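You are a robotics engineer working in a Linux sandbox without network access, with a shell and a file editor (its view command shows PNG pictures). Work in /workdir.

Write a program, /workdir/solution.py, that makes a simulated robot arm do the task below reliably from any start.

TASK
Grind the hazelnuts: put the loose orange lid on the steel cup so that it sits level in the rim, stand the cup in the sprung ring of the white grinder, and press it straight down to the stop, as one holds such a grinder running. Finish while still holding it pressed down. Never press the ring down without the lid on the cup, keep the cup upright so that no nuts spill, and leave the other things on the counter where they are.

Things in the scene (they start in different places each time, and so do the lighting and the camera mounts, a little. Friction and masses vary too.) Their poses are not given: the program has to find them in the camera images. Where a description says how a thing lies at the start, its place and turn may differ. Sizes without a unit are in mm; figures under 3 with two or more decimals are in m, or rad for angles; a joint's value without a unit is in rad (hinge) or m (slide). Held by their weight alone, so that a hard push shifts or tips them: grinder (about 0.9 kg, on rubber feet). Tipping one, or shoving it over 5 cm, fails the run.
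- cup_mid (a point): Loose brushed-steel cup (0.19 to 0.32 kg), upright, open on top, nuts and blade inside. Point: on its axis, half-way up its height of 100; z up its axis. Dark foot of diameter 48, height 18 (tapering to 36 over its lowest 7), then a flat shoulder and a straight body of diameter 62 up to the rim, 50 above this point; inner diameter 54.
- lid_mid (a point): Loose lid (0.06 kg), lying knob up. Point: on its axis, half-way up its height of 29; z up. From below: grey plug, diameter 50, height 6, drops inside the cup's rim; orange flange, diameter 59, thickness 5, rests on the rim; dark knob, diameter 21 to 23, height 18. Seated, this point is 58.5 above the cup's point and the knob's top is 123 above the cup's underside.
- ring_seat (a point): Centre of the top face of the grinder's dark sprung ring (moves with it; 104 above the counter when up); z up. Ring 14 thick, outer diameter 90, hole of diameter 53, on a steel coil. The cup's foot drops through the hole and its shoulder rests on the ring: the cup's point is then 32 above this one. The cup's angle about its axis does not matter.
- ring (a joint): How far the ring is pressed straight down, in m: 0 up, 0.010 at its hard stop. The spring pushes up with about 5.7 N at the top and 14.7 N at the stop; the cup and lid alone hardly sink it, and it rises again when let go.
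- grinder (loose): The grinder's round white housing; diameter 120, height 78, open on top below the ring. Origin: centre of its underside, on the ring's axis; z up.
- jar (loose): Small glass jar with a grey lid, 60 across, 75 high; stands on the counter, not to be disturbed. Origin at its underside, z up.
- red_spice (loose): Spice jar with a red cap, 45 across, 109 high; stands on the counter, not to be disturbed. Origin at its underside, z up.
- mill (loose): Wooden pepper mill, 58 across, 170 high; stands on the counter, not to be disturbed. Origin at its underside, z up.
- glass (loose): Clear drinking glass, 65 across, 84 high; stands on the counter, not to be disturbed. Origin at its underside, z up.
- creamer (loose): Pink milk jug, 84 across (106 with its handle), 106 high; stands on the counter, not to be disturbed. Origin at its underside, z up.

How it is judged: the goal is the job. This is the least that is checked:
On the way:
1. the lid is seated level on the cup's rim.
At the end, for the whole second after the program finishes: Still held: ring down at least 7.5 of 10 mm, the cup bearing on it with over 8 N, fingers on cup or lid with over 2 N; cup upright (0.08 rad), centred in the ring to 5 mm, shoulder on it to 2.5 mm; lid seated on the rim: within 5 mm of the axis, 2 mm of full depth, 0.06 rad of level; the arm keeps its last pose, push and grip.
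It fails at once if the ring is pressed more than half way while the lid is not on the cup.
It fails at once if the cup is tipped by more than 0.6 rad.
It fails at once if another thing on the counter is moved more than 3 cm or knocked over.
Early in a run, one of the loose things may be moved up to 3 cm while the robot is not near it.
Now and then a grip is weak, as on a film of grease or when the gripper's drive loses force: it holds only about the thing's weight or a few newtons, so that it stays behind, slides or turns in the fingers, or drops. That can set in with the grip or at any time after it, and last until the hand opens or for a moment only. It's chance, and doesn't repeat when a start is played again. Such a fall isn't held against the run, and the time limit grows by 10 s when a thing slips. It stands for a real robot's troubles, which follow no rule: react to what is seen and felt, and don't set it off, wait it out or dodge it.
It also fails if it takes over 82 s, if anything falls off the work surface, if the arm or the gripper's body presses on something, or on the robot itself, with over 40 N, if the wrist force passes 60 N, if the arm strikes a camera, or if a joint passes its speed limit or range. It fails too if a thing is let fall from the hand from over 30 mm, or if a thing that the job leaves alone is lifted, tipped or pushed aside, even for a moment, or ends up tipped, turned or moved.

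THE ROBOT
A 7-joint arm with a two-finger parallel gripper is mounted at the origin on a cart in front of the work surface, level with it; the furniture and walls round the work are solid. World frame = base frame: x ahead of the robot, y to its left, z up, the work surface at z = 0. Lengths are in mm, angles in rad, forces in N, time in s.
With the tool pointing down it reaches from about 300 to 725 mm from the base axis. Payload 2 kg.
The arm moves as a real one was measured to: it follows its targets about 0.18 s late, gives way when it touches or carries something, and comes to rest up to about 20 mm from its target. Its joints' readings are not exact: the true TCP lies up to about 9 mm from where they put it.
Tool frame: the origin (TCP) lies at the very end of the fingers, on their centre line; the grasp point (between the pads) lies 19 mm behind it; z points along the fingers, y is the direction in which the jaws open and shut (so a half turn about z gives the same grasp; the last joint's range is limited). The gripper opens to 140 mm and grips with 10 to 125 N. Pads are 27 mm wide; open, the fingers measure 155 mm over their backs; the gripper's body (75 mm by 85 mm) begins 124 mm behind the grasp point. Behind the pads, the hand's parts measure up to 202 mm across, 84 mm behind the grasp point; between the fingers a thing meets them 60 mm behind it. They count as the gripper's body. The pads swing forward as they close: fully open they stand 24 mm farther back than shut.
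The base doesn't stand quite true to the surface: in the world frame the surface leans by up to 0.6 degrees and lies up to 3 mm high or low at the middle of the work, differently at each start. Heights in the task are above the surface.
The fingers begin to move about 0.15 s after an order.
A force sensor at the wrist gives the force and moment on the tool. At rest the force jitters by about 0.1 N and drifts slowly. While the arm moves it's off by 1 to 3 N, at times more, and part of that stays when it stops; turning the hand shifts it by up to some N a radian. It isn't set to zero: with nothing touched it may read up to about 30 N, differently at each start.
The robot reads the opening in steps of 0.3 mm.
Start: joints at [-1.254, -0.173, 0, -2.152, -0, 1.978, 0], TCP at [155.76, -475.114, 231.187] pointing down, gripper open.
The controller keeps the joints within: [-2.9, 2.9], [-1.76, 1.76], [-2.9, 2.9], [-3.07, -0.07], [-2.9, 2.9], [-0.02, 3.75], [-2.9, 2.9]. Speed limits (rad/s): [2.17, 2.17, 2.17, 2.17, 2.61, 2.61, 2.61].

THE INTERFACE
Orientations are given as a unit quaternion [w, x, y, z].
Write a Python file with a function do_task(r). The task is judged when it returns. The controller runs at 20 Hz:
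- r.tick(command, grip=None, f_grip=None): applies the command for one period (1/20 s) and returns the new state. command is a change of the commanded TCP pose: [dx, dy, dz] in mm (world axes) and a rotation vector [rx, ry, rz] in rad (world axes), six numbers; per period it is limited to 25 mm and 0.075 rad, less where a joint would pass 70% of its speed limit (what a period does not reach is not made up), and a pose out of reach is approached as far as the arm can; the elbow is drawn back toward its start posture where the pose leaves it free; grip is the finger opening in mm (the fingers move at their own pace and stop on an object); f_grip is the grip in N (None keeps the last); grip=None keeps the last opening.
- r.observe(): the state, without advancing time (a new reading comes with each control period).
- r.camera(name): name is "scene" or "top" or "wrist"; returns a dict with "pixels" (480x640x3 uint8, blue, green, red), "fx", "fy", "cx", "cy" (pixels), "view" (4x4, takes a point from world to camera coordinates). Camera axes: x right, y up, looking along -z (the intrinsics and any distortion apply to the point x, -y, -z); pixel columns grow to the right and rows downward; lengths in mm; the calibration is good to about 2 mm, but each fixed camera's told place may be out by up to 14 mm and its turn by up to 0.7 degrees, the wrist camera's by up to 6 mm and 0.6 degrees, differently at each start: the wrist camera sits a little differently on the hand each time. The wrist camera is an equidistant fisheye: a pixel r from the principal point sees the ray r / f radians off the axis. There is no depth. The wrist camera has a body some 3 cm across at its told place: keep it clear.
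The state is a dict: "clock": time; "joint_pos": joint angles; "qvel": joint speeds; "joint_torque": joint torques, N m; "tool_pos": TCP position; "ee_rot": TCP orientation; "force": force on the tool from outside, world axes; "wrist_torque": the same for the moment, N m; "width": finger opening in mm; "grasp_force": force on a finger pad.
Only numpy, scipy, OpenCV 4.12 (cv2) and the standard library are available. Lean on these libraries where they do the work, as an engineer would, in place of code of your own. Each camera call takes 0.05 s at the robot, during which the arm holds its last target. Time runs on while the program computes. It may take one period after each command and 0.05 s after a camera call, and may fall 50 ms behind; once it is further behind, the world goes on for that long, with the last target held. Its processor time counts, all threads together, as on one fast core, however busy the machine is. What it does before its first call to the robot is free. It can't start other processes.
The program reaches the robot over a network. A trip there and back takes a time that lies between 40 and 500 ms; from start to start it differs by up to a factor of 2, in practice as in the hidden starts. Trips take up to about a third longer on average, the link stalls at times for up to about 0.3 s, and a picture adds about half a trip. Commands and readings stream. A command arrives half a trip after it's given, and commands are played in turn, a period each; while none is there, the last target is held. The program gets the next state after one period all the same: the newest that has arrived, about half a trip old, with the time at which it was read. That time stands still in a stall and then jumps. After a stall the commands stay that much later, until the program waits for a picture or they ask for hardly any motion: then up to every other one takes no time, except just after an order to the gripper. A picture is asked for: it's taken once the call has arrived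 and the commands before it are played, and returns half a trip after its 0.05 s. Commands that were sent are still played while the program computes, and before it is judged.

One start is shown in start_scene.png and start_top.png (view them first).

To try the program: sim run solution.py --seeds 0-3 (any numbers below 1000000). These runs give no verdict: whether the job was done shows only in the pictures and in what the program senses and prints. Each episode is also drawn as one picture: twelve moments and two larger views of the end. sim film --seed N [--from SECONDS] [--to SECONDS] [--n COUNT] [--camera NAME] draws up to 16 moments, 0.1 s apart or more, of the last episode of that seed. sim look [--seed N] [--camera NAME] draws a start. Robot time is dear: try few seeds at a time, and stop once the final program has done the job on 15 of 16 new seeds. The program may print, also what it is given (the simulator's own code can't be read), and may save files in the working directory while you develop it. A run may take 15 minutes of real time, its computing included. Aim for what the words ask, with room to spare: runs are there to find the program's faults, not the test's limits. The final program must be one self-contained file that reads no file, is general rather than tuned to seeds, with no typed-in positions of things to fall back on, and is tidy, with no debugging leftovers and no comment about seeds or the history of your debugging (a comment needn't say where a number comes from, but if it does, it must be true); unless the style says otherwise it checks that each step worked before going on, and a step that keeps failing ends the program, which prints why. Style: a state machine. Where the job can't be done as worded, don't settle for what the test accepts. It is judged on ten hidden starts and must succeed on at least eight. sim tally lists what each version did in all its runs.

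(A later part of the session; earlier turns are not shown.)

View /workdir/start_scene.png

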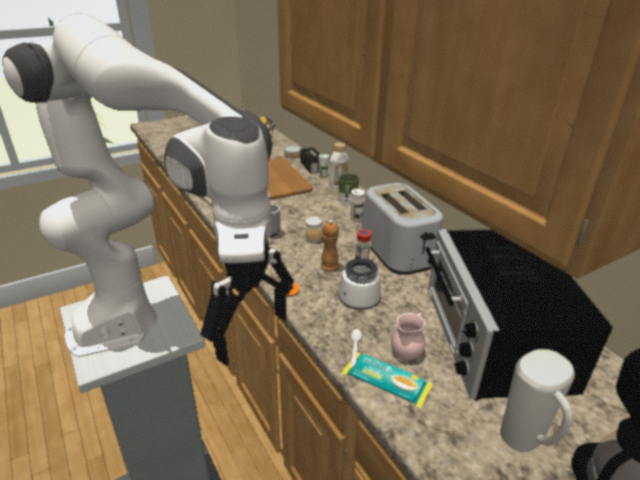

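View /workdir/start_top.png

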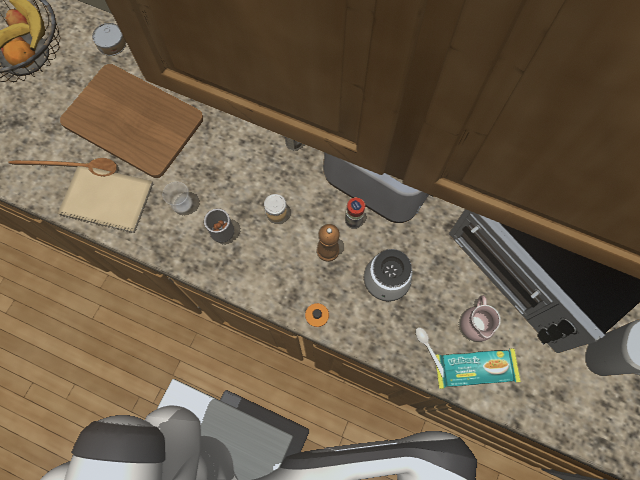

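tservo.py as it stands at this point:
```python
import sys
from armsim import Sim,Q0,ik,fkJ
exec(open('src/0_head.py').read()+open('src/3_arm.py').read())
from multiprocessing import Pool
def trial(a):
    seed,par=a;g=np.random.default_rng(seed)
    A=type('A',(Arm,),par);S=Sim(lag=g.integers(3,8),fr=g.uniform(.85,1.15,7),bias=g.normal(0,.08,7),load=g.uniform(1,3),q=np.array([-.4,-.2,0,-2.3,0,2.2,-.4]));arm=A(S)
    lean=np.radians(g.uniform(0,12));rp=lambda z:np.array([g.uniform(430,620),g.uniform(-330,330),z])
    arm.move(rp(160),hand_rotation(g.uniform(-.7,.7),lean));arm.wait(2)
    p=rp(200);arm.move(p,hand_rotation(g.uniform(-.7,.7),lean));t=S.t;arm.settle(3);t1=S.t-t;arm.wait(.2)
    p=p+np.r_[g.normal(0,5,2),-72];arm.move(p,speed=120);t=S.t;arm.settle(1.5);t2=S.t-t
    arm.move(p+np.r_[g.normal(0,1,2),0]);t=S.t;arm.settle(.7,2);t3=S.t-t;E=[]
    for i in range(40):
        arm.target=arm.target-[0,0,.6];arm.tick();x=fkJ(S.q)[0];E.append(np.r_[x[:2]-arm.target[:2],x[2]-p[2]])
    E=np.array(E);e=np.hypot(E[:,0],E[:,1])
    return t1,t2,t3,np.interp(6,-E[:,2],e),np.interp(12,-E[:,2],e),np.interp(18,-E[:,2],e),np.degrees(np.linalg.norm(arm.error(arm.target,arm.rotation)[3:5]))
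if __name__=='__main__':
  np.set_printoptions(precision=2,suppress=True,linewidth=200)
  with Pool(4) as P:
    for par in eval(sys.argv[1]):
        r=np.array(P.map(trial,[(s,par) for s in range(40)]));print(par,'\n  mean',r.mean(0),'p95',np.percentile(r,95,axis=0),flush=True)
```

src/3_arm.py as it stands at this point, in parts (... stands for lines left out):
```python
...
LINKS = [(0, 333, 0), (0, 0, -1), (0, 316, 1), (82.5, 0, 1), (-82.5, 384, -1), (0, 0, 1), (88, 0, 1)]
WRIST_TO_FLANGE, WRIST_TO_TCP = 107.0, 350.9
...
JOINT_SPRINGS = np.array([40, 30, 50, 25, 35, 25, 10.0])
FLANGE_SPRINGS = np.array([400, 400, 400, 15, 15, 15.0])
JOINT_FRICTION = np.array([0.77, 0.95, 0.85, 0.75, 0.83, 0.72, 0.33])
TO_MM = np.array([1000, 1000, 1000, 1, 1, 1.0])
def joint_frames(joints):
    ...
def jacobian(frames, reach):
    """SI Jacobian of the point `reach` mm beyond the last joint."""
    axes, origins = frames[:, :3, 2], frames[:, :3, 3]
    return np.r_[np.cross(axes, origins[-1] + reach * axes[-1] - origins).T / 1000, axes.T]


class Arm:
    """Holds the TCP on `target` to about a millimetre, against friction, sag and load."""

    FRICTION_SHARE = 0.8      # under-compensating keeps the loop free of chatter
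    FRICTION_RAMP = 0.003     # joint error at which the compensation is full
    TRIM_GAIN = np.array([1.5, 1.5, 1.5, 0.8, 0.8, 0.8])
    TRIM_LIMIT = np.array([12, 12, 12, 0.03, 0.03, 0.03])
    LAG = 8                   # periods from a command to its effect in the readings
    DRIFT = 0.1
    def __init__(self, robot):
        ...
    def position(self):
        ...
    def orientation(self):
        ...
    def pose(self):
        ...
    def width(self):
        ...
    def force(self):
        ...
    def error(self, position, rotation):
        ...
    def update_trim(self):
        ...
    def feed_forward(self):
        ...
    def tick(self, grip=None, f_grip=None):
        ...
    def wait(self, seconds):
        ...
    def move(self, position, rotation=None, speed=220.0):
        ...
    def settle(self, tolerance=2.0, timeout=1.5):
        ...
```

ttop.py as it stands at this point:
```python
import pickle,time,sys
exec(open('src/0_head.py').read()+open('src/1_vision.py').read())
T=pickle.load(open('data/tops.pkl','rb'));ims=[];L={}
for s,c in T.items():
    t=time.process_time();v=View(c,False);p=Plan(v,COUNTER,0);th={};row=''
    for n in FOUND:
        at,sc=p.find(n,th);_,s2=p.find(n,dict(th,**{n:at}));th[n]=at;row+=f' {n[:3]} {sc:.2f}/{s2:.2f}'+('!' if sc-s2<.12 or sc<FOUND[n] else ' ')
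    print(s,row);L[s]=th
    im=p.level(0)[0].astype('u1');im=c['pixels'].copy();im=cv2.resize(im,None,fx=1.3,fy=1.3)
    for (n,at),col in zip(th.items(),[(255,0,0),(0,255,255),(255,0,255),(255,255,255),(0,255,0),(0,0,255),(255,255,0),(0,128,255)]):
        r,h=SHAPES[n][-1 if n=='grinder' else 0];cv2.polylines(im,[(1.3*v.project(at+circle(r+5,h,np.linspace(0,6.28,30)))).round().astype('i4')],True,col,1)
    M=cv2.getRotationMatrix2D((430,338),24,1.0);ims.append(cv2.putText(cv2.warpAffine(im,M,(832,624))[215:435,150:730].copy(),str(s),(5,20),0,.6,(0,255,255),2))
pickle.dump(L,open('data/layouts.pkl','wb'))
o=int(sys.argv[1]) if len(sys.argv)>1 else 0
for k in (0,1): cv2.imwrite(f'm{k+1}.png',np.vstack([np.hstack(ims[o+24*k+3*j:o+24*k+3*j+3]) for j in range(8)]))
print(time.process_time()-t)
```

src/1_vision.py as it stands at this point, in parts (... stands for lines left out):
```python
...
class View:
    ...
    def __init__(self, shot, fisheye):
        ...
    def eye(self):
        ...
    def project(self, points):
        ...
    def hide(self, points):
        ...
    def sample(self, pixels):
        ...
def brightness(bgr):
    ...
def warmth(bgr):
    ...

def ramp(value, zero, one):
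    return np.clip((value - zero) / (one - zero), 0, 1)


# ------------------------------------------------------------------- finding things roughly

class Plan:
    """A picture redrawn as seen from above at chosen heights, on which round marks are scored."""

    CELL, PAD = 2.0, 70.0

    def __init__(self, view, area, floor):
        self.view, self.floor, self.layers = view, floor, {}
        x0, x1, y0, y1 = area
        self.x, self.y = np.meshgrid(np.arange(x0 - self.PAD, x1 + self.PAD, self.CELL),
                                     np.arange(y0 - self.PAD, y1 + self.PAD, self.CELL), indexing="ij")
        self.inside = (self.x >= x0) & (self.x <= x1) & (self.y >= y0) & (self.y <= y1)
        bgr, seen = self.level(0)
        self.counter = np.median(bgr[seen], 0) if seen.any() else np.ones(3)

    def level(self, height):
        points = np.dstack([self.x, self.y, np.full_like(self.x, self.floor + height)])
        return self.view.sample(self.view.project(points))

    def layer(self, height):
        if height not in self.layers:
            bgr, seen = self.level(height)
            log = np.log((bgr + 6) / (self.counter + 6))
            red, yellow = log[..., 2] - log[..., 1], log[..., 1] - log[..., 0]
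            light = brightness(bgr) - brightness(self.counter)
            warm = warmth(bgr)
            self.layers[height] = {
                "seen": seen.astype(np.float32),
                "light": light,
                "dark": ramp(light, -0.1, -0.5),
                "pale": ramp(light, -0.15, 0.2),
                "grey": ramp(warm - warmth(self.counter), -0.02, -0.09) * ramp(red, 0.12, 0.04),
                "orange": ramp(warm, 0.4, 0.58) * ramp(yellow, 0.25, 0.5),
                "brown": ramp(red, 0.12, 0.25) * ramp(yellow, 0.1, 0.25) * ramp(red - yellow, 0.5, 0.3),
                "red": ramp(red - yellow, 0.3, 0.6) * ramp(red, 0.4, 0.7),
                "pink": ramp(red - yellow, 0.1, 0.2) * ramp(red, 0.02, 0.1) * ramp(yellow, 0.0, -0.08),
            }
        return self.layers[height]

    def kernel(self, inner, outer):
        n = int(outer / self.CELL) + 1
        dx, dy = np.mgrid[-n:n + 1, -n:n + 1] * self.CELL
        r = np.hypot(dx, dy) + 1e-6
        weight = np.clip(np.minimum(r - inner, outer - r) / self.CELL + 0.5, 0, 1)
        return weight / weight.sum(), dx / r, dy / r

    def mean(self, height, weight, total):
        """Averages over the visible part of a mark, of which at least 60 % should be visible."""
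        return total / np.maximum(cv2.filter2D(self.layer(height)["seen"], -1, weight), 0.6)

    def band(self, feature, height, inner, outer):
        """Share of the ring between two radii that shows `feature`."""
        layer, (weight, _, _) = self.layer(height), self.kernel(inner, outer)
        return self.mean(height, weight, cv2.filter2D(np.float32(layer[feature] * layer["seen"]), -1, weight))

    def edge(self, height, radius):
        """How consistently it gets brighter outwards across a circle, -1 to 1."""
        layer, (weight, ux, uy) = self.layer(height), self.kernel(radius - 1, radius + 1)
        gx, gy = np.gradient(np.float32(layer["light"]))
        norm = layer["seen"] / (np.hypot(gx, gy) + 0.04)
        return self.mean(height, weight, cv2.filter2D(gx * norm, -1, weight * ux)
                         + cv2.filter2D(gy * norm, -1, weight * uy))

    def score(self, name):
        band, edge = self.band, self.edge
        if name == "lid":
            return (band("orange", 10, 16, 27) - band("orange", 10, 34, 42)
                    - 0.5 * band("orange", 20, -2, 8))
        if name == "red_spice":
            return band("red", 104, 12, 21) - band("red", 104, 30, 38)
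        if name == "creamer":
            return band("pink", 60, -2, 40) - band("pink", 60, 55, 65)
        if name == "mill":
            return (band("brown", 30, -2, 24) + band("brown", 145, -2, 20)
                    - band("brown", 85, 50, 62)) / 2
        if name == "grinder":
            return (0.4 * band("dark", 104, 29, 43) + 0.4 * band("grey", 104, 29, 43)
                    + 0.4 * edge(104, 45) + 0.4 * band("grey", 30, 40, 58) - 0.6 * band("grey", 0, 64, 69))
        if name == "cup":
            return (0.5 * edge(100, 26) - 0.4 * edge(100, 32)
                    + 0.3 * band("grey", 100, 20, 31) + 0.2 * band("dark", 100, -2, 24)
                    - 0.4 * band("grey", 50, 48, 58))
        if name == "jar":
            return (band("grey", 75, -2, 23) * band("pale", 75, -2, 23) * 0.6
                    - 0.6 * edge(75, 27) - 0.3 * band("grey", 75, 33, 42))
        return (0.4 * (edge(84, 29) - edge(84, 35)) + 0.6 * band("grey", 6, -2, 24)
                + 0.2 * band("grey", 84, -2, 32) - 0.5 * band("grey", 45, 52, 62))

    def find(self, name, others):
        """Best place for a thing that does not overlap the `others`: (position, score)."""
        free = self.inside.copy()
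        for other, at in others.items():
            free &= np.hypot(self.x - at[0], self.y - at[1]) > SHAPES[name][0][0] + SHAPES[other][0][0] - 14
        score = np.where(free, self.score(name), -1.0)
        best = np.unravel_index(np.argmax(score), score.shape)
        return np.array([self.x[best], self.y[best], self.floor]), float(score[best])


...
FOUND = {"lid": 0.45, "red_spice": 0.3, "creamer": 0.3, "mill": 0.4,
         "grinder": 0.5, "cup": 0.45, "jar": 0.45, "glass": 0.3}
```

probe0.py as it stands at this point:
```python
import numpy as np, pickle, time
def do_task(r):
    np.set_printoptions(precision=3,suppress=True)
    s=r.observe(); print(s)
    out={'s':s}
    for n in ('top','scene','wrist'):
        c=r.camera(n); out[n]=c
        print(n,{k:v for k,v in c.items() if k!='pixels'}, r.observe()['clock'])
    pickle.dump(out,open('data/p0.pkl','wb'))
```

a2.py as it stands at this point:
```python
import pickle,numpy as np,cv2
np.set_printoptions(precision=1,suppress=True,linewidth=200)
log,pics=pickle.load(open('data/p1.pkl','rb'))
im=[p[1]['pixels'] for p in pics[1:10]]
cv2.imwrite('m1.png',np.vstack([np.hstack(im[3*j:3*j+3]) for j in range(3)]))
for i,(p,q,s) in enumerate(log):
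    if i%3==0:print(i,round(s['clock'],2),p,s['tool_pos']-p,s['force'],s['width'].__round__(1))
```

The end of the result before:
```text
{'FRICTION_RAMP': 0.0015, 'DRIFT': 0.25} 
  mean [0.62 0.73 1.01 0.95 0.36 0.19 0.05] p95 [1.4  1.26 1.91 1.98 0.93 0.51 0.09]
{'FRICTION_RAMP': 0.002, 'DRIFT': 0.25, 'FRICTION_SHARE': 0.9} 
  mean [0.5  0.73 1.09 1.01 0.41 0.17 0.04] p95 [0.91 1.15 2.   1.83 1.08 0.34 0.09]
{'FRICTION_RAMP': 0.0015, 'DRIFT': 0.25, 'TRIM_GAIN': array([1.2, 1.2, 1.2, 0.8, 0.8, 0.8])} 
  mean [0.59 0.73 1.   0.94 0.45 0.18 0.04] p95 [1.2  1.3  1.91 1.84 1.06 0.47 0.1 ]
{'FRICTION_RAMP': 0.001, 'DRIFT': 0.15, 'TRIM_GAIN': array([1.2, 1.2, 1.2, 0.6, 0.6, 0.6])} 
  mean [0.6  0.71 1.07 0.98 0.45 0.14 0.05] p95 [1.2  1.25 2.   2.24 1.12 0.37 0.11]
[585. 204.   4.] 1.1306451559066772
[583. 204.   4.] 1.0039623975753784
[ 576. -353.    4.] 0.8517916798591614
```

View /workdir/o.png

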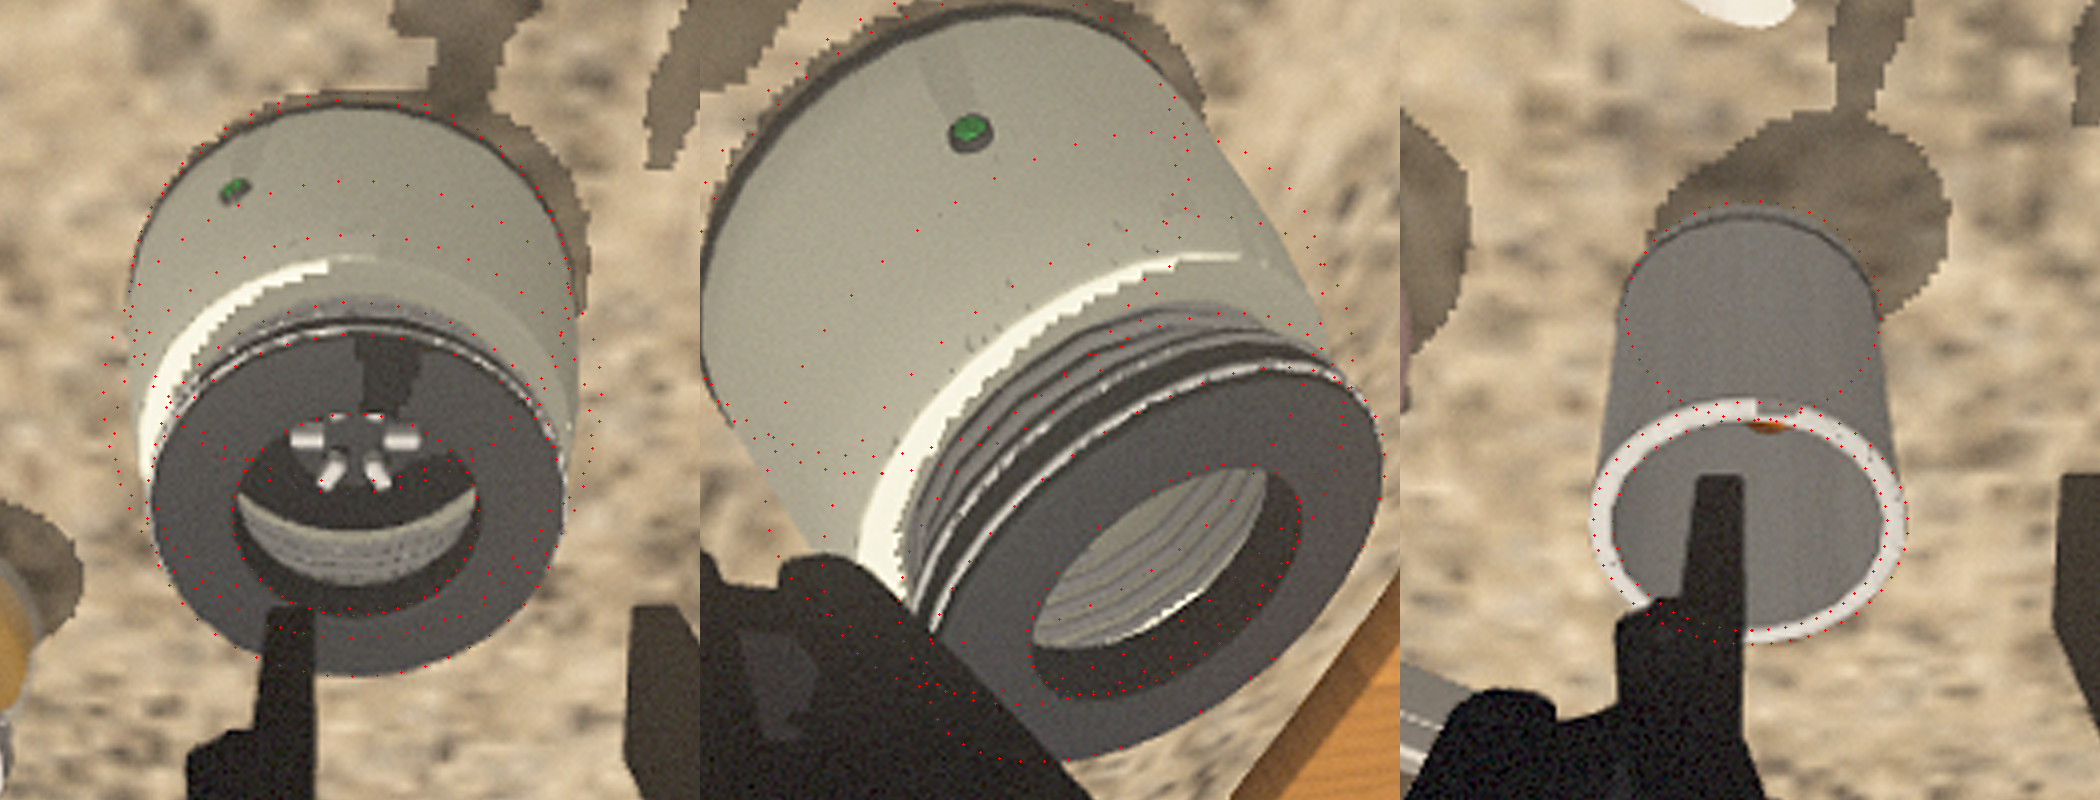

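```bash
cd /workdir; python3 - <<'E'
import re
s=open('src/3_arm.py').read()
s=s.replace("FRICTION_SHARE = 0.8 ","FRICTION_SHARE = 0.85").replace("FRICTION_RAMP = 0.003 ","FRICTION_RAMP = 0.0015").replace("DRIFT = 0.1","DRIFT = 0.25              # weight of the elbow's creep in foreseeing which way the joints turn").replace("[1.5, 1.5, 1.5, 0.8, 0.8, 0.8]","[1.4, 1.4, 1.4, 0.8, 0.8, 0.8]")
open('src/3_arm.py','w').write(s)
s=open('src/1_vision.py').read()
a=s.index("    def layer(self, height):");b=s.index("    def kernel(")
s=s[:a]+'''    def layer(self, height):
        """Colour at one height, as logarithms of ratios to the counter's, which cancels the lighting."""
        if height not in self.layers:
            bgr, seen = self.level(height)
            blue, green, red = cv2.split(np.log((bgr + 6) / (self.counter + 6)))
            self.layers[height] = Layer(seen.astype(np.float32), (blue + green + red) / 3,
                                        red - green, green - blue)
        return self.layers[height]

'''+s[b:]
a=s.index("    def kernel(");b=s.index("    def score(")
s=s[:a]+'''    def kernel(self, inner, outer):
        n = int(outer / self.CELL) + 1
        dx, dy = np.mgrid[-n:n + 1, -n:n + 1] * self.CELL
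        r = np.hypot(dx, dy) + 1e-6
        weight = np.clip(np.minimum(r - inner, outer - r) / self.CELL + 0.5, 0, 1)
        return weight / weight.sum(), dx / r, dy / r

    @staticmethod
    def visible(layer, weight):
        """Share of a mark that can be seen; one that is mostly hidden is marked down."""
        return 1.0 if layer.seen.all() else np.maximum(cv2.filter2D(layer.seen, -1, weight), 0.6)

    def band(self, colour, height, inner, outer):
        """Share of the ring between two radii that shows `colour`."""
        layer, (weight, _, _) = self.layer(height), self.kernel(inner, outer)
        return cv2.filter2D(COLOURS[colour](layer) * layer.seen, -1, weight) / self.visible(layer, weight)

    def edge(self, height, radius):
        """How consistently it gets brighter outwards across a circle, -1 to 1."""
        layer, (weight, ux, uy) = self.layer(height), self.kernel(radius - 1, radius + 1)
        gx, gy = np.gradient(layer.light)
        norm = layer.seen / (np.hypot(gx, gy) + 0.04)
        total = cv2.filter2D(gx * norm, -1, weight * ux) + cv2.filter2D(gy * norm, -1, weight * uy)
        return total / self.visible(layer, weight)

'''+s[b:]
s=s.replace('''class Plan:''','''Layer = namedtuple("Layer", "seen light red yellow")

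COLOURS = {
    "dark": lambda c: ramp(c.light, -0.1, -0.5),
    "pale": lambda c: ramp(c.light, -0.15, 0.2),
    "grey": lambda c: ramp(c.red + c.yellow, -0.04, -0.18) * ramp(c.red, 0.12, 0.04) * ramp(c.red, -0.5, -0.3),
    "orange": lambda c: ramp(c.yellow, 0.28, 0.42) * ramp(c.red, -0.05, 0.05),
    "brown": lambda c: ramp(c.red, 0.08, 0.17) * ramp(c.yellow, 0.08, 0.2) * ramp(c.red - c.yellow, 0.5, 0.3),
    "red": lambda c: ramp(c.red - c.yellow, 0.3, 0.6) * ramp(c.red, 0.4, 0.7),
    "pink": lambda c: ramp(c.red - c.yellow, 0.06, 0.14) * ramp(c.red, -0.02, 0.03) * ramp(c.yellow, 0.0, -0.06),
}


class Plan:''')
s=s.replace('''            return (band("brown", 30, -2, 24) + band("brown", 145, -2, 20)
                    - band("brown", 85, 50, 62)) / 2''','''            return (0.5 * band("brown", 12, -2, 27) + 0.5 * band("brown", 145, 6, 21)
                    - band("brown", 85, 55, 66))''')
s=s.replace("if seen.any() else np.ones(3)","if seen.any() else np.ones(3, np.float32)")
s=s.replace('''        score = np.where(free, self.score(name), -1.0)''','''        score = np.where(free, self.score(name), -1.0)''')
open('src/1_vision.py','w').write(s)
E
cat > src/2_fit.py <<'E'
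# --------------------------------------------------------------------- measuring things finely

# Points on a thing's visible edges, in its own frame.  Going `outward` across the edge, the cue
# (0 brightness, 1 warmth) rises (sign 1), falls (-1) or does either (0).
Edges = namedtuple("Edges", "points along outward cue sign")
Fit = namedtuple("Fit", "pose support")     # support: share of the visible outline that was matched
BRIGHT, WARM = 0, 1


def join(parts):
    return Edges(*map(np.concatenate, zip(*parts)))


def arc(radius, height, start, stop, cue, sign):
    angles = np.linspace(start, stop, max(4, int(radius * (stop - start) / 2.5)))
    return Edges(circle(radius, height, angles), circle(1, 0, angles + np.pi / 2), circle(1, 0, angles),
                 np.full(len(angles), cue), np.full(len(angles), sign))


def line(start, stop, outward, cue, sign, count=12):
    along = np.subtract(stop, start) / np.linalg.norm(np.subtract(stop, start))
    return Edges(np.linspace(start, stop, count), np.tile(along, (count, 1)), np.tile(outward, (count, 1)),
                 np.full(count, cue), np.full(count, sign))


def facing(eye, radius):
    """Bearing of the eye, and half the angle of a cylinder's wall that faces it."""
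    return np.arctan2(eye[1], eye[0]), np.arccos(min(radius / np.hypot(eye[0], eye[1]), 1.0))


def flange_edges(eye, lift=0.0):
    near, half = facing(eye, FLANGE_R)
    return [arc(FLANGE_R, lift + FLANGE_LOW, near - half, near + half, WARM, -1),
            arc(FLANGE_R, lift + FLANGE_TOP, near + half, near - half + 2 * np.pi, WARM, -1)]


def wall_edges(eye):
    near, half = facing(eye, CUP_R)
    sides = [line(*(circle(CUP_R, z, np.array([a]))[0] for z in (26, 90)), [np.cos(a), np.sin(a), 0], WARM, 1)
             for a in (near - half, near + half)]
    return sides + [arc(CUP_R, SHOULDER, near - half, near + half, WARM, 1)]


def lid_outline(eye):
    return join(flange_edges(eye))


def cup_outline(eye):
    near, half = facing(eye, CUP_R)
    return join(wall_edges(eye) + [arc(BORE_R, RIM, 0, 2 * np.pi, BRIGHT, 1),
                                   arc(CUP_R, RIM, near - half, near + half, BRIGHT, -1),
                                   arc(CUP_R, RIM, near + half, near - half + 2 * np.pi, WARM, 1)])


def closed_cup_outline(eye):
    return join(wall_edges(eye) + flange_edges(eye, LID_SEAT))


def grinder_outline(eye):
    near, half = facing(eye, HOUSING_R)
    return join([arc(RING_R, RING_TOP, 0, 2 * np.pi, BRIGHT, 1), arc(HOLE_R, RING_TOP, 0, 2 * np.pi, BRIGHT, 0),
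                 arc(HOUSING_R, 6, near - half, near + half, BRIGHT, -1)])


def pad_outline(width):
    """Silhouette of the wide-open pads as the wrist camera sees it, in the tool frame."""
    parts, tip = [], -pad_retreat(width)
    for side in (1, -1):
        inner, outer = side * width / 2, side * (width / 2 + 7.5)
        parts += [line([-13.5, inner + side * 1.5, tip], [-13.5, outer - side * 1.5, tip], [0, 0, 1], BRIGHT, 1),
                  line([-11, inner, tip], [11, inner, tip], [0, 0, 1], BRIGHT, 1),
                  line([13.5, inner, tip - 4], [13.5, inner, tip - 45], [0, -side, 0], BRIGHT, 1),
                  line([-13.5, outer, tip - 4], [-13.5, outer, tip - 38], [0, side, 0], BRIGHT, 1)]
    return join(parts)


def match_edges(view, edges, pose, reach):
    """Searches `reach` pixels across each edge point.

    Returns the points that found an edge, where it lies, its normal, and how many points were visible.
    """
    pixels = view.project(apply(pose, edges.points))
    along = view.project(apply(pose, edges.points + edges.along)) - pixels
    outward = view.project(apply(pose, edges.points + edges.outward)) - pixels
    normal = along[:, ::-1] * [1, -1] / np.linalg.norm(along, axis=1)[:, None]
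    normal *= np.sign((normal * outward).sum(1))[:, None]
    steps = np.arange(-reach - 2.5, reach + 2.6, 0.5)
    bgr, seen = view.sample(pixels[:, None] + steps[:, None] * normal[:, None])

    cue = np.where(edges.cue[:, None] == WARM, 2.5 * warmth(bgr), brightness(bgr))
    rise, steps = cue[:, 4:] - cue[:, :-4], steps[2:-2]
    rise = np.where(edges.sign[:, None] == 0, np.abs(rise), rise * edges.sign[:, None])
    rise *= seen[:, 4:] & seen[:, :-4]
    best = np.argmax((rise * (1 - 0.4 * (steps / reach) ** 2))[:, 3:-3], 1)[:, None] + 3
    visible = seen[:, len(seen[0]) // 2]
    found = visible & (np.take_along_axis(rise, best, 1)[:, 0] > 0.07)

    # The centroid of the plain colour change is not biased towards the brighter side.
    window = best + np.arange(-3, 4)
    change = np.take_along_axis(((bgr[:, 3:-1] - bgr[:, 1:-3]) ** 2).sum(-1), window, 1) + 1e-6
    shift = (change * steps[window]).sum(1) / change.sum(1)
    return edges.points[found], (pixels + shift[:, None] * normal)[found], normal[found], int(visible.sum())


def fit_pose(sightings, guess, spread, pivot, reaches=(7, 4, 2)):
    """Fits a pose to the edges seen in (view, edges) pairs.

    `spread` is the guess's uncertainty: a shift (3) and a turn (3) about the point `pivot` of the thing.
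    """
    centre = apply(guess, np.asarray(pivot, float))

    def pose_of(x):
        x = x * spread
        return frame(centre + x[:3], Rotation.from_rotvec(x[3:])) @ frame(-centre) @ guess

    def misfit(x, matches):
        pose = pose_of(x)
        return np.concatenate([((view.project(apply(pose, points)) - pixels) * normal).sum(1)
                               for (view, _), (points, pixels, normal, _) in zip(sightings, matches)])

    x = np.zeros(6)
    for reach in reaches:
        matches = [match_edges(view, edges, pose_of(x), reach) for view, edges in sightings]
        x = least_squares(lambda x: np.r_[misfit(x, matches), 0.5 * x], x, loss="cauchy",
                          f_scale=max(0.4, reach / 4), max_nfev=8).x
    visible = sum(match[3] for match in matches)
    return Fit(pose_of(x), np.sum(np.abs(misfit(x, matches)) < 1.0) / max(visible, 40))


def measure(views, outline, guess, shift, lift, tilt=1e-5, pivot=0.0, reaches=(7, 4, 2)):
    """Pose of a round thing, known beforehand to `shift` sideways, `lift` in height and `tilt`."""
    sightings = [(view, outline(apply(np.linalg.inv(guess), view.eye))) for view in views]
    return fit_pose(sightings, guess, np.array([shift, shift, lift, tilt, tilt, 1e-5]), pivot * UP, reaches)


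def fit_mount(view, hand, width):
    """Correction to the wrist camera's told mount (in the tool frame), from where it sees the pads."""
    pivot = apply(np.linalg.inv(hand), view.eye)
    spread = np.array([3, 3, 3, 0.004, 0.004, 0.004])
    fit = fit_pose([(view, pad_outline(width))], hand, spread, pivot, (18, 12, 6, 3, 2))
    return Fit(np.linalg.inv(hand) @ fit.pose, fit.support)


E
cat > tcal.py <<'E'
import pickle,time,glob
exec(''.join(open(f'src/{n}.py').read() for n in('0_head','1_vision','2_fit')))
np.set_printoptions(precision=2,suppress=True,linewidth=200)
d=pickle.load(open('data/p0.pkl','rb'));s=d['s'];H=frame(s['tool_pos'],Rotation.from_quat(s['ee_rot'],scalar_first=True));A=[];ims=[];M={}
for i in range(1,25):
    v=View(dict(d['wrist'],pixels=cv2.imread(f'wr/{i}.png')),True);t=time.time();f=fit_mount(v,H,140);eye=apply(np.linalg.inv(H),v.eye);M[i]=f.pose
    a=np.r_[apply(f.pose,eye)-eye,np.degrees(Rotation.from_matrix(f.pose[:3,:3]).as_rotvec()),f.pose[:3,3]];A.append(a);print(i,a,f.support,round(time.time()-t,3))
    if i<4:
        im=cv2.resize((255*(v.bgr/255)**.7).astype('u1'),None,fx=4,fy=4,interpolation=cv2.INTER_CUBIC)
        for p in v.project(apply(H@f.pose,pad_outline(140).points)):cv2.circle(im,tuple((p*4+1.5).round().astype(int)),1,(0,0,255),-1)
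        ims.append(im[1000:1450,600:2300])
print(np.mean(A,0),np.std(A,0));cv2.imwrite('o.png',np.vstack(ims))
log,pics=pickle.load(open('data/p1.pkl','rb'))
for tag,c,s,_ in pics[1:10]:
    if c['fx']>400:continue
    v=View(c,True);H=frame(s['tool_pos'],Rotation.from_quat(s['ee_rot'],scalar_first=True));v.view=v.view@H@M[1]@np.linalg.inv(H)
    for b in hand_boxes(s['width']):v.hide(apply(H,box_points(b,30)))
    for n,g,o in(('grinder',(585,204),grinder_outline),('cup',(576,-350),cup_outline),('lid',(600,55),lid_outline)):
        t=time.time();at,sc=Plan(v,(g[0]-50,g[0]+50,g[1]-50,g[1]+50),4).find(n,{});t1=time.time()
        if sc>.3:f=measure([v],o,frame(at),8,8);print(tag,n,at,round(sc,2),f.pose[:3,3],round(f.support,2),round(t1-t,3),round(time.time()-t1,3))
E
OMP_NUM_THREADS=1 python3 tcal.py; python3 ttop.py | awk '{print}' | cut -c1-140 | grep -E '!|^[0-9.]+$'
```

View /workdir/o.png

```text
1 [ 3.04  5.65 -1.52  0.2   0.08 -0.36  3.17  4.33 -1.73] 0.75 0.057
2 [ 5.19 -1.92 -0.32 -0.09 -0.07  0.31  5.06 -1.12 -0.18] 0.8541666666666666 0.039
3 [ 1.46 -2.92 -4.18 -0.79 -0.27  0.05  0.43  0.24 -3.46] 0.84375 0.034
4 [-0.31  0.69  3.82  0.04  0.01 -0.27 -0.41  0.11  3.79] 0.7708333333333334 0.034
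5 [-0.48 -0.85  0.65  0.17 -0.8   0.04 -3.59 -1.48  1.73] 0.78125 0.031
6 [ 2.13 -4.38 -6.   -0.72 -0.28  0.03  1.04 -1.52 -5.29] 0.8333333333333334 0.037
7 [ 1.99  1.46 -2.65 -0.14 -0.12 -0.39  1.34  1.43 -2.41] 0.7708333333333334 0.039
8 [ 2.07 -0.6  -2.7  -0.42  0.01  0.44  2.3   1.68 -2.53] 0.7604166666666666 0.034
9 [ 2.26 -1.57 -2.69  0.21 -0.47 -0.1   0.37 -2.55 -2.1 ] 0.8229166666666666 0.032
10 [ 4.33  4.5   2.13 -0.05 -0.07 -0.26  3.93  4.3   2.25] 0.7604166666666666 0.044
11 [ 5.64 -3.32  0.66 -0.12 -0.1   0.29  5.36 -2.42  0.87] 0.8958333333333334 0.038
12 [ 0.15 -1.54 -5.26 -0.55 -0.32  0.21 -1.02  0.91 -4.56] 0.7604166666666666 0.034
13 [ 0.6  -3.46 -3.62  0.06 -0.07  0.26  0.45 -3.32 -3.55] 0.8020833333333334 0.037
14 [ 3.55 -4.48 -2.38 -0.85 -0.13  0.11  3.07 -0.98 -1.83] 0.7708333333333334 0.041
15 [-0.    6.87 -4.23  0.23  0.12 -0.06  0.45  5.88 -4.52] 0.75 0.034
16 [ 4.02  0.69 -3.91  0.04  0.02  0.18  4.18  0.82 -3.96] 0.8333333333333334 0.038
17 [-2.41 -3.99 -6.23 -0.95 -0.19  0.72 -2.87  0.8  -5.57] 0.7708333333333334 0.039
18 [ 5.98  0.18 -5.17  0.27 -0.44  0.08  4.32 -0.75 -4.65] 0.84375 0.034
19 [ 1.37  2.5  -0.62 -0.01  0.05  0.51  1.79  3.28 -0.69] 0.7916666666666666 0.032
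20 [ 0.79  0.13 -3.01  0.    0.04 -0.03  0.94  0.07 -3.08] 0.7708333333333334 0.031
21 [ 0.25 -0.58 -3.04  0.08 -0.47  0.13 -1.52 -0.69 -2.4 ] 0.7708333333333334 0.033
22 [ 2.63 -0.79  1.03 -0.03 -0.07 -0.14  2.3  -0.85  1.15] 0.78125 0.032
23 [ 2.58 -0.78 -5.77  0.06  0.05  0.16  2.83 -0.79 -5.87] 0.78125 0.031
24 [-3.04 -0.02 -0.24 -1.27 -0.34  0.02 -4.34  5.    0.75] 0.7708333333333334 0.037
[ 1.82 -0.36 -2.3  -0.19 -0.16  0.08  1.23  0.52 -1.99] [2.27 2.91 2.65 0.42 0.22 0.26 2.57 2.42 2.62]
a cup [ 568. -354.    4.] 0.97 [ 574.73 -353.94   -1.75] 0.94 0.025 0.02
a lid [600.  39.   4.] 0.84 [629.02  66.9  -25.14] 0.88 0.014 0.019
cup cup [ 570. -350.    4.] 0.96 [ 573.71 -349.78    0.53] 0.89 0.025 0.027
cup lid [592.  21.   4.] 0.84 [610.21  52.18 -19.64] 0.89 0.018 0.02
b grinder [583. 198.   4.] 1.09 [593.89 211.8   -6.1 ] 0.8 0.033 0.027
b cup [ 568. -350.    4.] 1.06 [ 570.41 -351.27    1.95] 0.94 0.026 0.022
b lid [594.  31.   4.] 0.88 [611.01  38.56 -17.72] 0.96 0.013 0.019
ring grinder [581. 208.   4.] 1.16 [585.2  208.55  -1.98] 0.76 0.029 0.027
ring lid [592.  33.   4.] 0.94 [599.2   26.56 -12.7 ] 1.0 0.015 0.021
lid grinder [581. 206.   4.] 0.9 [586.9  214.55  -3.15] 0.7 0.029 0.026
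lid lid [592.  35.   4.] 0.96 [597.37  35.57  -5.71] 1.0 0.014 0.021
closed cup [ 566. -342.    4.] 1.01 [ 572.24 -348.94    1.44] 0.92 0.028 0.024
1.689411786000008
```

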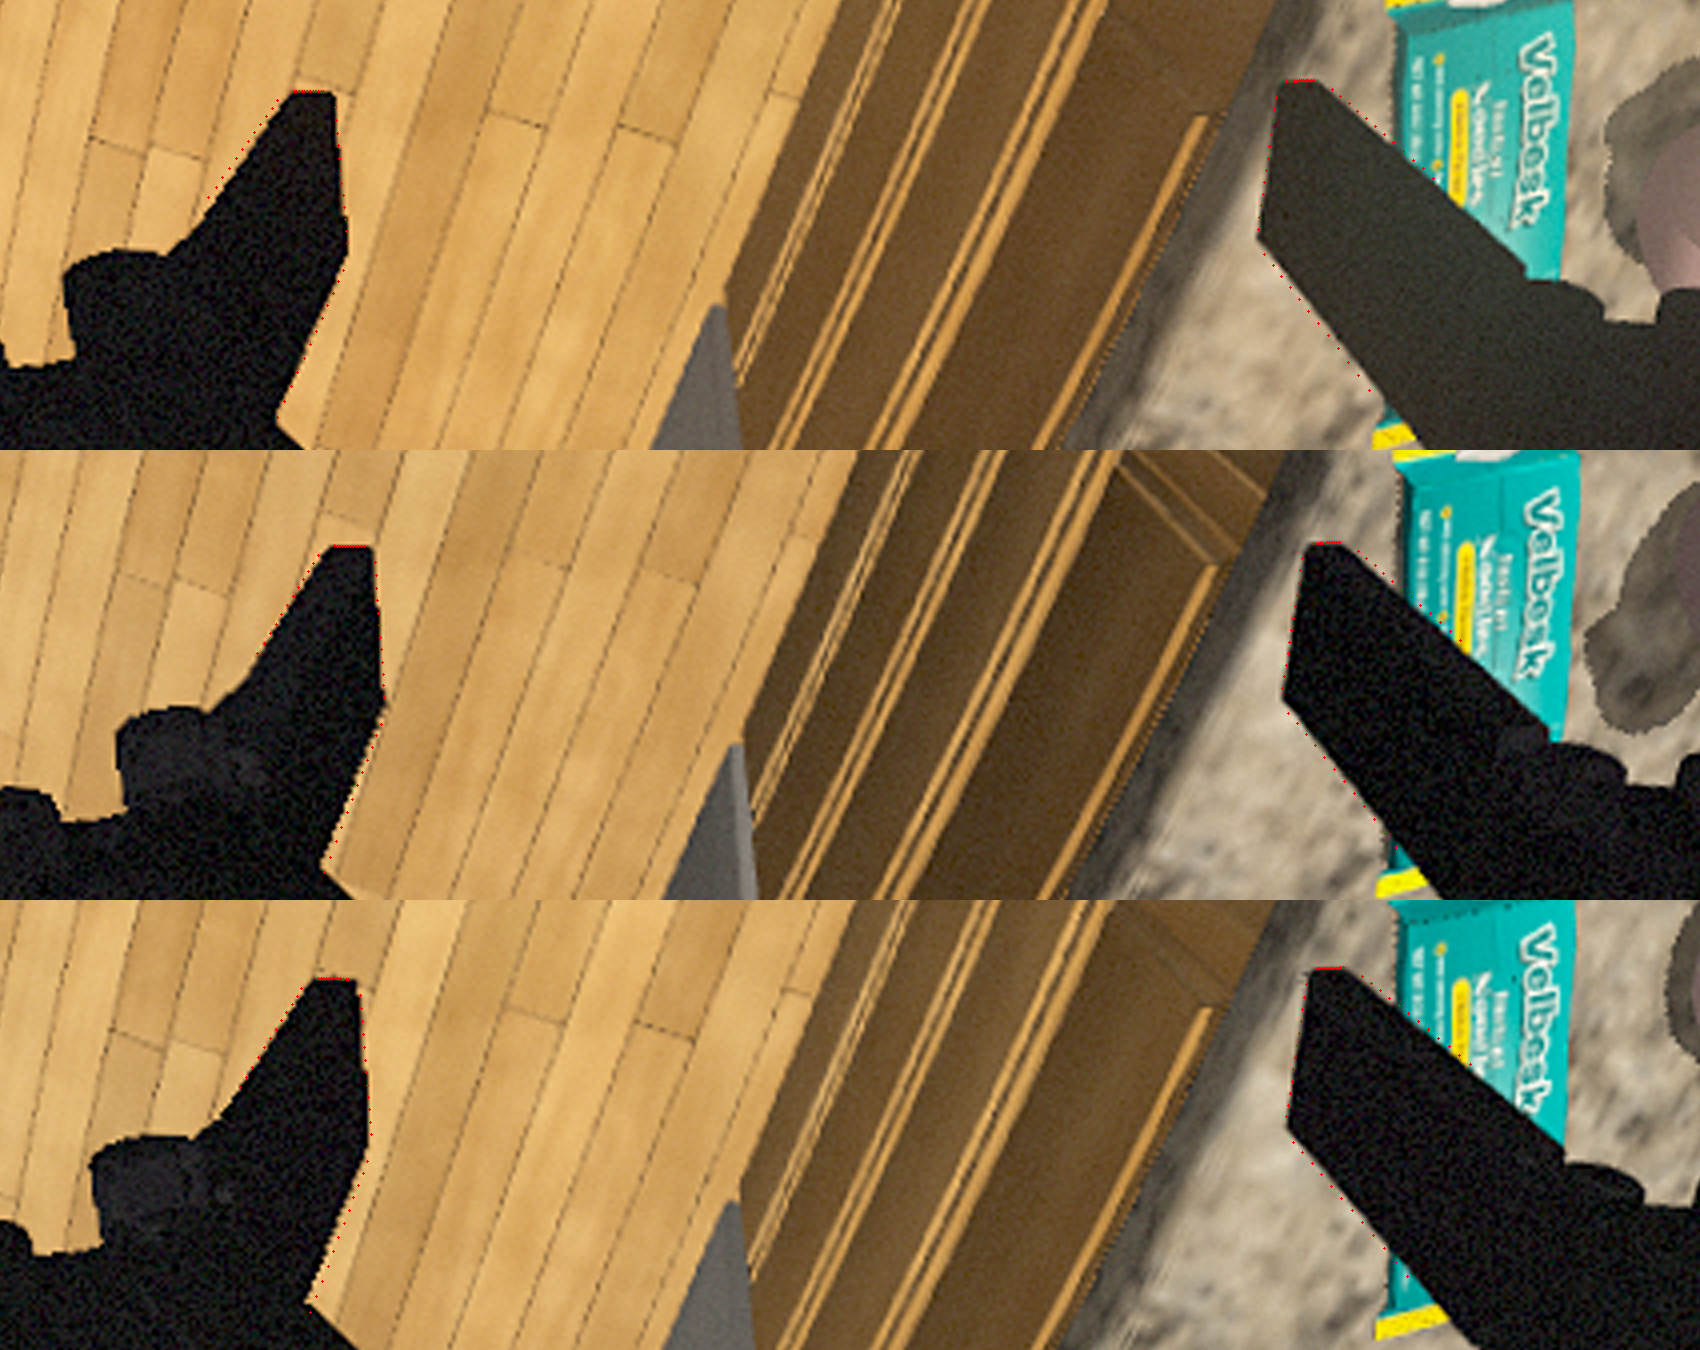

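```bash
cd /workdir; python3 - <<'E'
s=open('src/2_fit.py').read()
a=s.index("    # The centroid of the plain");b=s.index("    shift = (change")
s=s[:a]+'''    # Sub-pixel place: the centroid of the change (of plain brightness, as its logarithm would bias it).
    level = np.where(edges.cue[:, None] == WARM, cue, bgr.mean(-1))
    window = best + np.arange(-3, 4)
    change = np.take_along_axis((level[:, 3:-1] - level[:, 1:-3]) ** 2, window, 1) + 1e-9
'''+s[b:]
open('src/2_fit.py','w').write(s)
E
cat > tpad.py <<'E'
import pickle
exec(''.join(open(f'src/{n}.py').read() for n in('0_head','1_vision','2_fit')))
np.set_printoptions(precision=2,suppress=True,linewidth=200)
d=pickle.load(open('data/p0.pkl','rb'));s=d['s'];H=frame(s['tool_pos'],Rotation.from_quat(s['ee_rot'],scalar_first=True))
V=[View(dict(d['wrist'],pixels=cv2.imread(f'wr/{i}.png')),True) for i in range(1,25)]
eye=apply(np.linalg.inv(H),V[0].eye);E=pad_outline(140)
Ms=[]
for v in V:
    f=fit_mount(v,H,140);e=E
    pts,pix,nor,_=match_edges(v,E,H@f.pose,3);Ms.append((pts,pix,nor))
tip=-pad_retreat(140)
def warp(P,g):
    P=P.copy();sg=np.sign(P[:,1]);out=(np.abs(P[:,1])-70)/7.5;back=(tip-P[:,2])
    P[:,1]+=sg*(g[0]*out+back*(g[1]*(1-out)+g[2]*out)/45);P[:,0]*=1+g[3]/13.5;P[:,2]+=g[4];P[:,0]+=g[5];return P
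def res(x):
    g=x[:6];r=[g*[.01,.01,.01,.01,FIX,FIX]]
    for v,(pts,pix,nor),y in zip(V,Ms,x[6:].reshape(-1,6)):
        T=H@frame(eye+y[:3]*3,Rotation.from_rotvec(y[3:]*.005))@frame(-eye);r+=[((v.project(apply(T,warp(pts,g)))-pix)*nor).sum(1),y*.2]
    return np.concatenate(r)
for FIX in(.01,100):
    o=least_squares(res,np.zeros(6+6*24),loss='soft_l1',f_scale=.5,max_nfev=25);Y=o.x[6:].reshape(-1,6)*[3,3,3,.29,.29,.29];print(o.x[:6],o.fun.std(),Y.mean(0),Y.std(0))
E
OMP_NUM_THREADS=1 python3 tpad.py;OMP_NUM_THREADS=1 python3 tcal.py | tail -12
```

```text
[-0.79 -0.11  0.11 -0.5  -2.06  0.65] 0.38453346093823615 [-0.01  0.55  0.06  0.01  0.03  0.02] [2.62 2.24 2.44 0.23 0.25 0.23]
[-0.79 -0.13  0.09 -0.5  -0.    0.  ] 0.38486650141120154 [ 0.53  0.59 -1.95  0.01  0.06  0.01] [2.62 2.24 2.44 0.24 0.25 0.23]
a cup [ 568. -354.    4.] 0.95 [ 574.32 -353.88   -1.33] 0.99 0.024 0.024
a lid [600.  39.   4.] 0.84 [626.6   65.1  -23.46] 0.88 0.014 0.016
cup cup [ 570. -350.    4.] 0.96 [ 573.72 -349.79    0.71] 0.96 0.027 0.025
cup lid [592.  21.   4.] 0.84 [607.77  48.75 -17.11] 0.9 0.014 0.016
b grinder [583. 200.   4.] 1.1 [593.77 211.88  -6.02] 0.79 0.031 0.029
b cup [ 568. -350.    4.] 1.06 [ 569.44 -350.34    3.1 ] 0.96 0.028 0.02
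b lid [594.  31.   4.] 0.88 [607.76  37.23 -14.61] 1.0 0.022 0.016
ring grinder [581. 208.   4.] 1.16 [585.17 208.58  -1.96] 0.76 0.031 0.028
ring lid [592.  33.   4.] 0.93 [596.58  29.04  -8.84] 1.0 0.016 0.022
lid grinder [581. 206.   4.] 0.91 [586.87 214.58  -3.13] 0.7 0.033 0.028
lid lid [592.  37.   4.] 0.96 [596.89  35.64  -5.42] 1.0 0.016 0.023
closed cup [ 566. -342.    4.] 1.01 [ 569.33 -345.89    2.79] 0.83 0.029 0.032
```

```bash
cd /workdir; python3 - <<'E'
s=open('src/2_fit.py').read()
s=s.replace("parts, tip = [], -pad_retreat(width)","parts, tip = [], -pad_retreat(width) - 0.6").replace("side * width / 2, side * (width / 2 + 7.5)","side * (width / 2 + 0.45), side * (width / 2 + 7.15)").replace("13.5, ","13, ")
open('src/2_fit.py','w').write(s)
E
OMP_NUM_THREADS=1 python3 tcal.py | tail -16; cat > a8.py <<'E'
import pickle
exec(''.join(open(f'src/{n}.py').read() for n in('0_head','1_vision','2_fit')))
np.set_printoptions(precision=2,suppress=True,linewidth=200)
d=pickle.load(open('data/p0.pkl','rb'));s=d['s'];H=frame(s['tool_pos'],Rotation.from_quat(s['ee_rot'],scalar_first=True));M=fit_mount(View(d['wrist'],True),H,140).pose
log,pics=pickle.load(open('data/p1.pkl','rb'));out=[]
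for tag,c,s,_ in pics[1:10]:
    if tag not in('b','ring','lid'):continue
    v=View(c,True);H=frame(s['tool_pos'],Rotation.from_quat(s['ee_rot'],scalar_first=True));v.view=v.view@H@M@np.linalg.inv(H)
    for b in hand_boxes(s['width']):v.hide(apply(H,box_points(b,30)))
    at,_=Plan(v,(550,650,0,100),0).find('lid',{});f=measure([v],lid_outline,frame(at),8,.01);print(f.pose[:3,3])
    e=lid_outline(v.eye-f.pose[:3,3]);pts,pix,nor,_=match_edges(v,e,f.pose,3);print(((pix-v.project(apply(f.pose,pts)))*nor).sum(1).round(1))
    im=cv2.resize(c['pixels'],None,fx=7,fy=7,interpolation=cv2.INTER_NEAREST)
    for p in v.project(apply(f.pose,e.points)):cv2.circle(im,tuple((p*7+3).round().astype(int)),2,(255,0,0),-1)
    for p in pix:cv2.circle(im,tuple((p*7+3).round().astype(int)),1,(0,255,0),-1)
    k=(v.project(at+[0,0,10])*7).astype(int);out.append(im[k[1]-300:k[1]+300,k[0]-300:k[0]+300])
    k//=7;print(c['pixels'][k[1],k[0]-42:k[0]-18].T)
cv2.imwrite('o.png',np.hstack(out))
E
python3 a8.py
```

View /workdir/o.png

```text
22 [ 2.83 -0.82  2.82 -0.   -0.14 -0.16  2.22 -1.04  3.03] 1.0 0.037
23 [ 1.54  0.05 -3.69  0.26  0.31  0.08  2.78 -0.86 -4.26] 0.9895833333333334 0.034
24 [-3.81  5.13  2.99 -0.07 -0.04 -0.36 -4.13  4.87  3.08] 0.9895833333333334 0.034
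[ 1.29  0.61 -0.14  0.05 -0.01  0.    1.24  0.4  -0.14] [2.53 2.2  2.56 0.18 0.16 0.23 2.53 2.41 2.66]
a cup [ 570. -354.    4.] 0.87 [ 574.82 -353.36    0.12] 0.99 0.027 0.027
a lid [604.  43.   4.] 0.84 [625.34  65.35 -19.67] 0.88 0.014 0.021
cup cup [ 572. -350.    4.] 1.0 [ 573.51 -349.74    2.3 ] 0.96 0.029 0.022
cup lid [592.  25.   4.] 0.84 [606.56  48.52 -13.79] 0.9 0.015 0.016
b grinder [585. 202.   4.] 1.12 [593.02 212.6   -3.42] 0.78 0.034 0.031
b cup [ 570. -350.    4.] 1.07 [ 569.76 -350.2     4.32] 0.95 0.025 0.021
b lid [596.  31.   4.] 0.88 [607.36  37.91 -12.23] 1.0 0.015 0.019
ring grinder [581. 208.   4.] 1.17 [585.01 208.74  -0.3 ] 0.75 0.034 0.032
ring lid [592.  33.   4.] 0.93 [596.79  29.39  -7.49] 1.0 0.016 0.017
lid grinder [581. 208.   4.] 0.95 [586.2  214.66  -1.21] 0.69 0.035 0.031
lid lid [592.  35.   4.] 0.96 [596.44  35.66  -3.53] 1.0 0.016 0.023
closed cup [ 568. -346.    4.] 1.01 [ 569.59 -346.44    3.93] 0.85 0.028 0.029
[598.55  32.84  -0.  ]
[ 0.2  0.1  0.2  0.1 -0.1 -0.1 -0.  -0.  -0.3  0.1 -0.2 -0.1 -0.  -0.1 -0.1  0.  -0.1 -0.1 -0.  -0.2 -0.3 -0.1 -0.2 -0.4 -0.3 -0.2 -0.3 -0.5 -0.3 -0.3 -0.5 -0.6 -0.6 -1.2 -1.2 -1.9 -0.8 -1.2 -1.8
 -1.4 -1.2 -1.3 -1.  -1.  -1.  -1.  -0.8 -0.8 -0.7 -0.7 -0.7 -0.4 -0.5 -0.3  0.   0.2]
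[[ 26  30  32  27  28  28  30  30  26  21  21  64 134 135 132 127 128 131 130 128  93   4   0   0]
 [ 36  40  41  35  36  37  36  37  33  31  29  80 169 171 165 163 165 169 169 162 124  89 120 127]
 [ 50  51  53  50  51  49  53  50  51  47  44 101 195 195 191 191 191 198 196 190 159 219 252 252]]
[593.13  32.6   -0.  ]
[ 0.2  0.1 -0.2 -0.1 -0.1 -0.3 -0.3 -0.4 -0.2 -0.3 -0.5 -0.4 -0.3 -0.5 -0.4 -0.5 -0.1 -0.4 -0.3 -0.3 -0.  -0.4 -0.3 -0.3 -0.3 -0.3 -0.3 -0.1 -0.1 -0.3 -0.1  0.2 -0.2 -0.1 -0.  -0.  -0.3 -0.5 -0.4
 -0.5 -0.7 -0.8 -0.7 -0.5 -0.9 -1.1 -1.1 -0.9 -1.1 -1.  -0.8 -0.8 -0.9 -1.  -0.9 -0.8 -1.2 -0.8 -0.7 -0.8 -1.  -0.6 -0.5 -0.9 -0.7 -0.5 -0.6 -0.8 -0.6 -0.1 -0.2 -0.1  0.1]
[[121 128 128 133 133 140 136 137 140 140 139 144 137 133 140 136 134 135 130 133 146   0   0   0]
 [161 169 171 175 174 179 180 178 182 183 179 182 176 174 175 171 170 168 165 160 171 124 127 132]
 [191 199 201 203 202 207 210 209 210 208 206 207 201 200 200 199 195 193 187 183 185 255 254 253]]
[594.38  35.73  -0.  ]
[ 0.2 -0.  -0.1 -0.1 -0.2 -0.2 -0.5 -0.2 -0.1 -0.1 -0.2  0.1  0.2 -0.2 -0.4  0.1 -0.2 -0.2 -0.2 -0.  -0.4 -0.2 -0.3 -0.1 -0.4 -0.6  0.  -0.1 -0.6 -0.1  0.   0.1 -0.  -0.1 -0.1 -0.4 -0.9 -0.8 -0.7
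 -1.1 -1.  -1.1 -0.8 -0.9 -1.  -1.2 -1.  -0.9 -1.1 -1.1 -0.9 -0.2 -0.9 -0.8 -0.5 -0.7 -0.9 -0.7 -0.4 -0.6 -0.8 -0.7 -0.3 -0.2 -0.3 -0.1]
[[142 143 144 141 147 156  82   0   0   0   0   0   0   0   0   0   0   0   0   0   0   0   0   0]
 [181 181 185 183 188 194 168 142 139 135 133 134 136 139 140 138 136 133 136 131 135 137 137 137]
 [210 210 213 213 217 216 246 254 254 253 253 253 253 253 253 253 253 253 253 253 253 253 254 253]]
```

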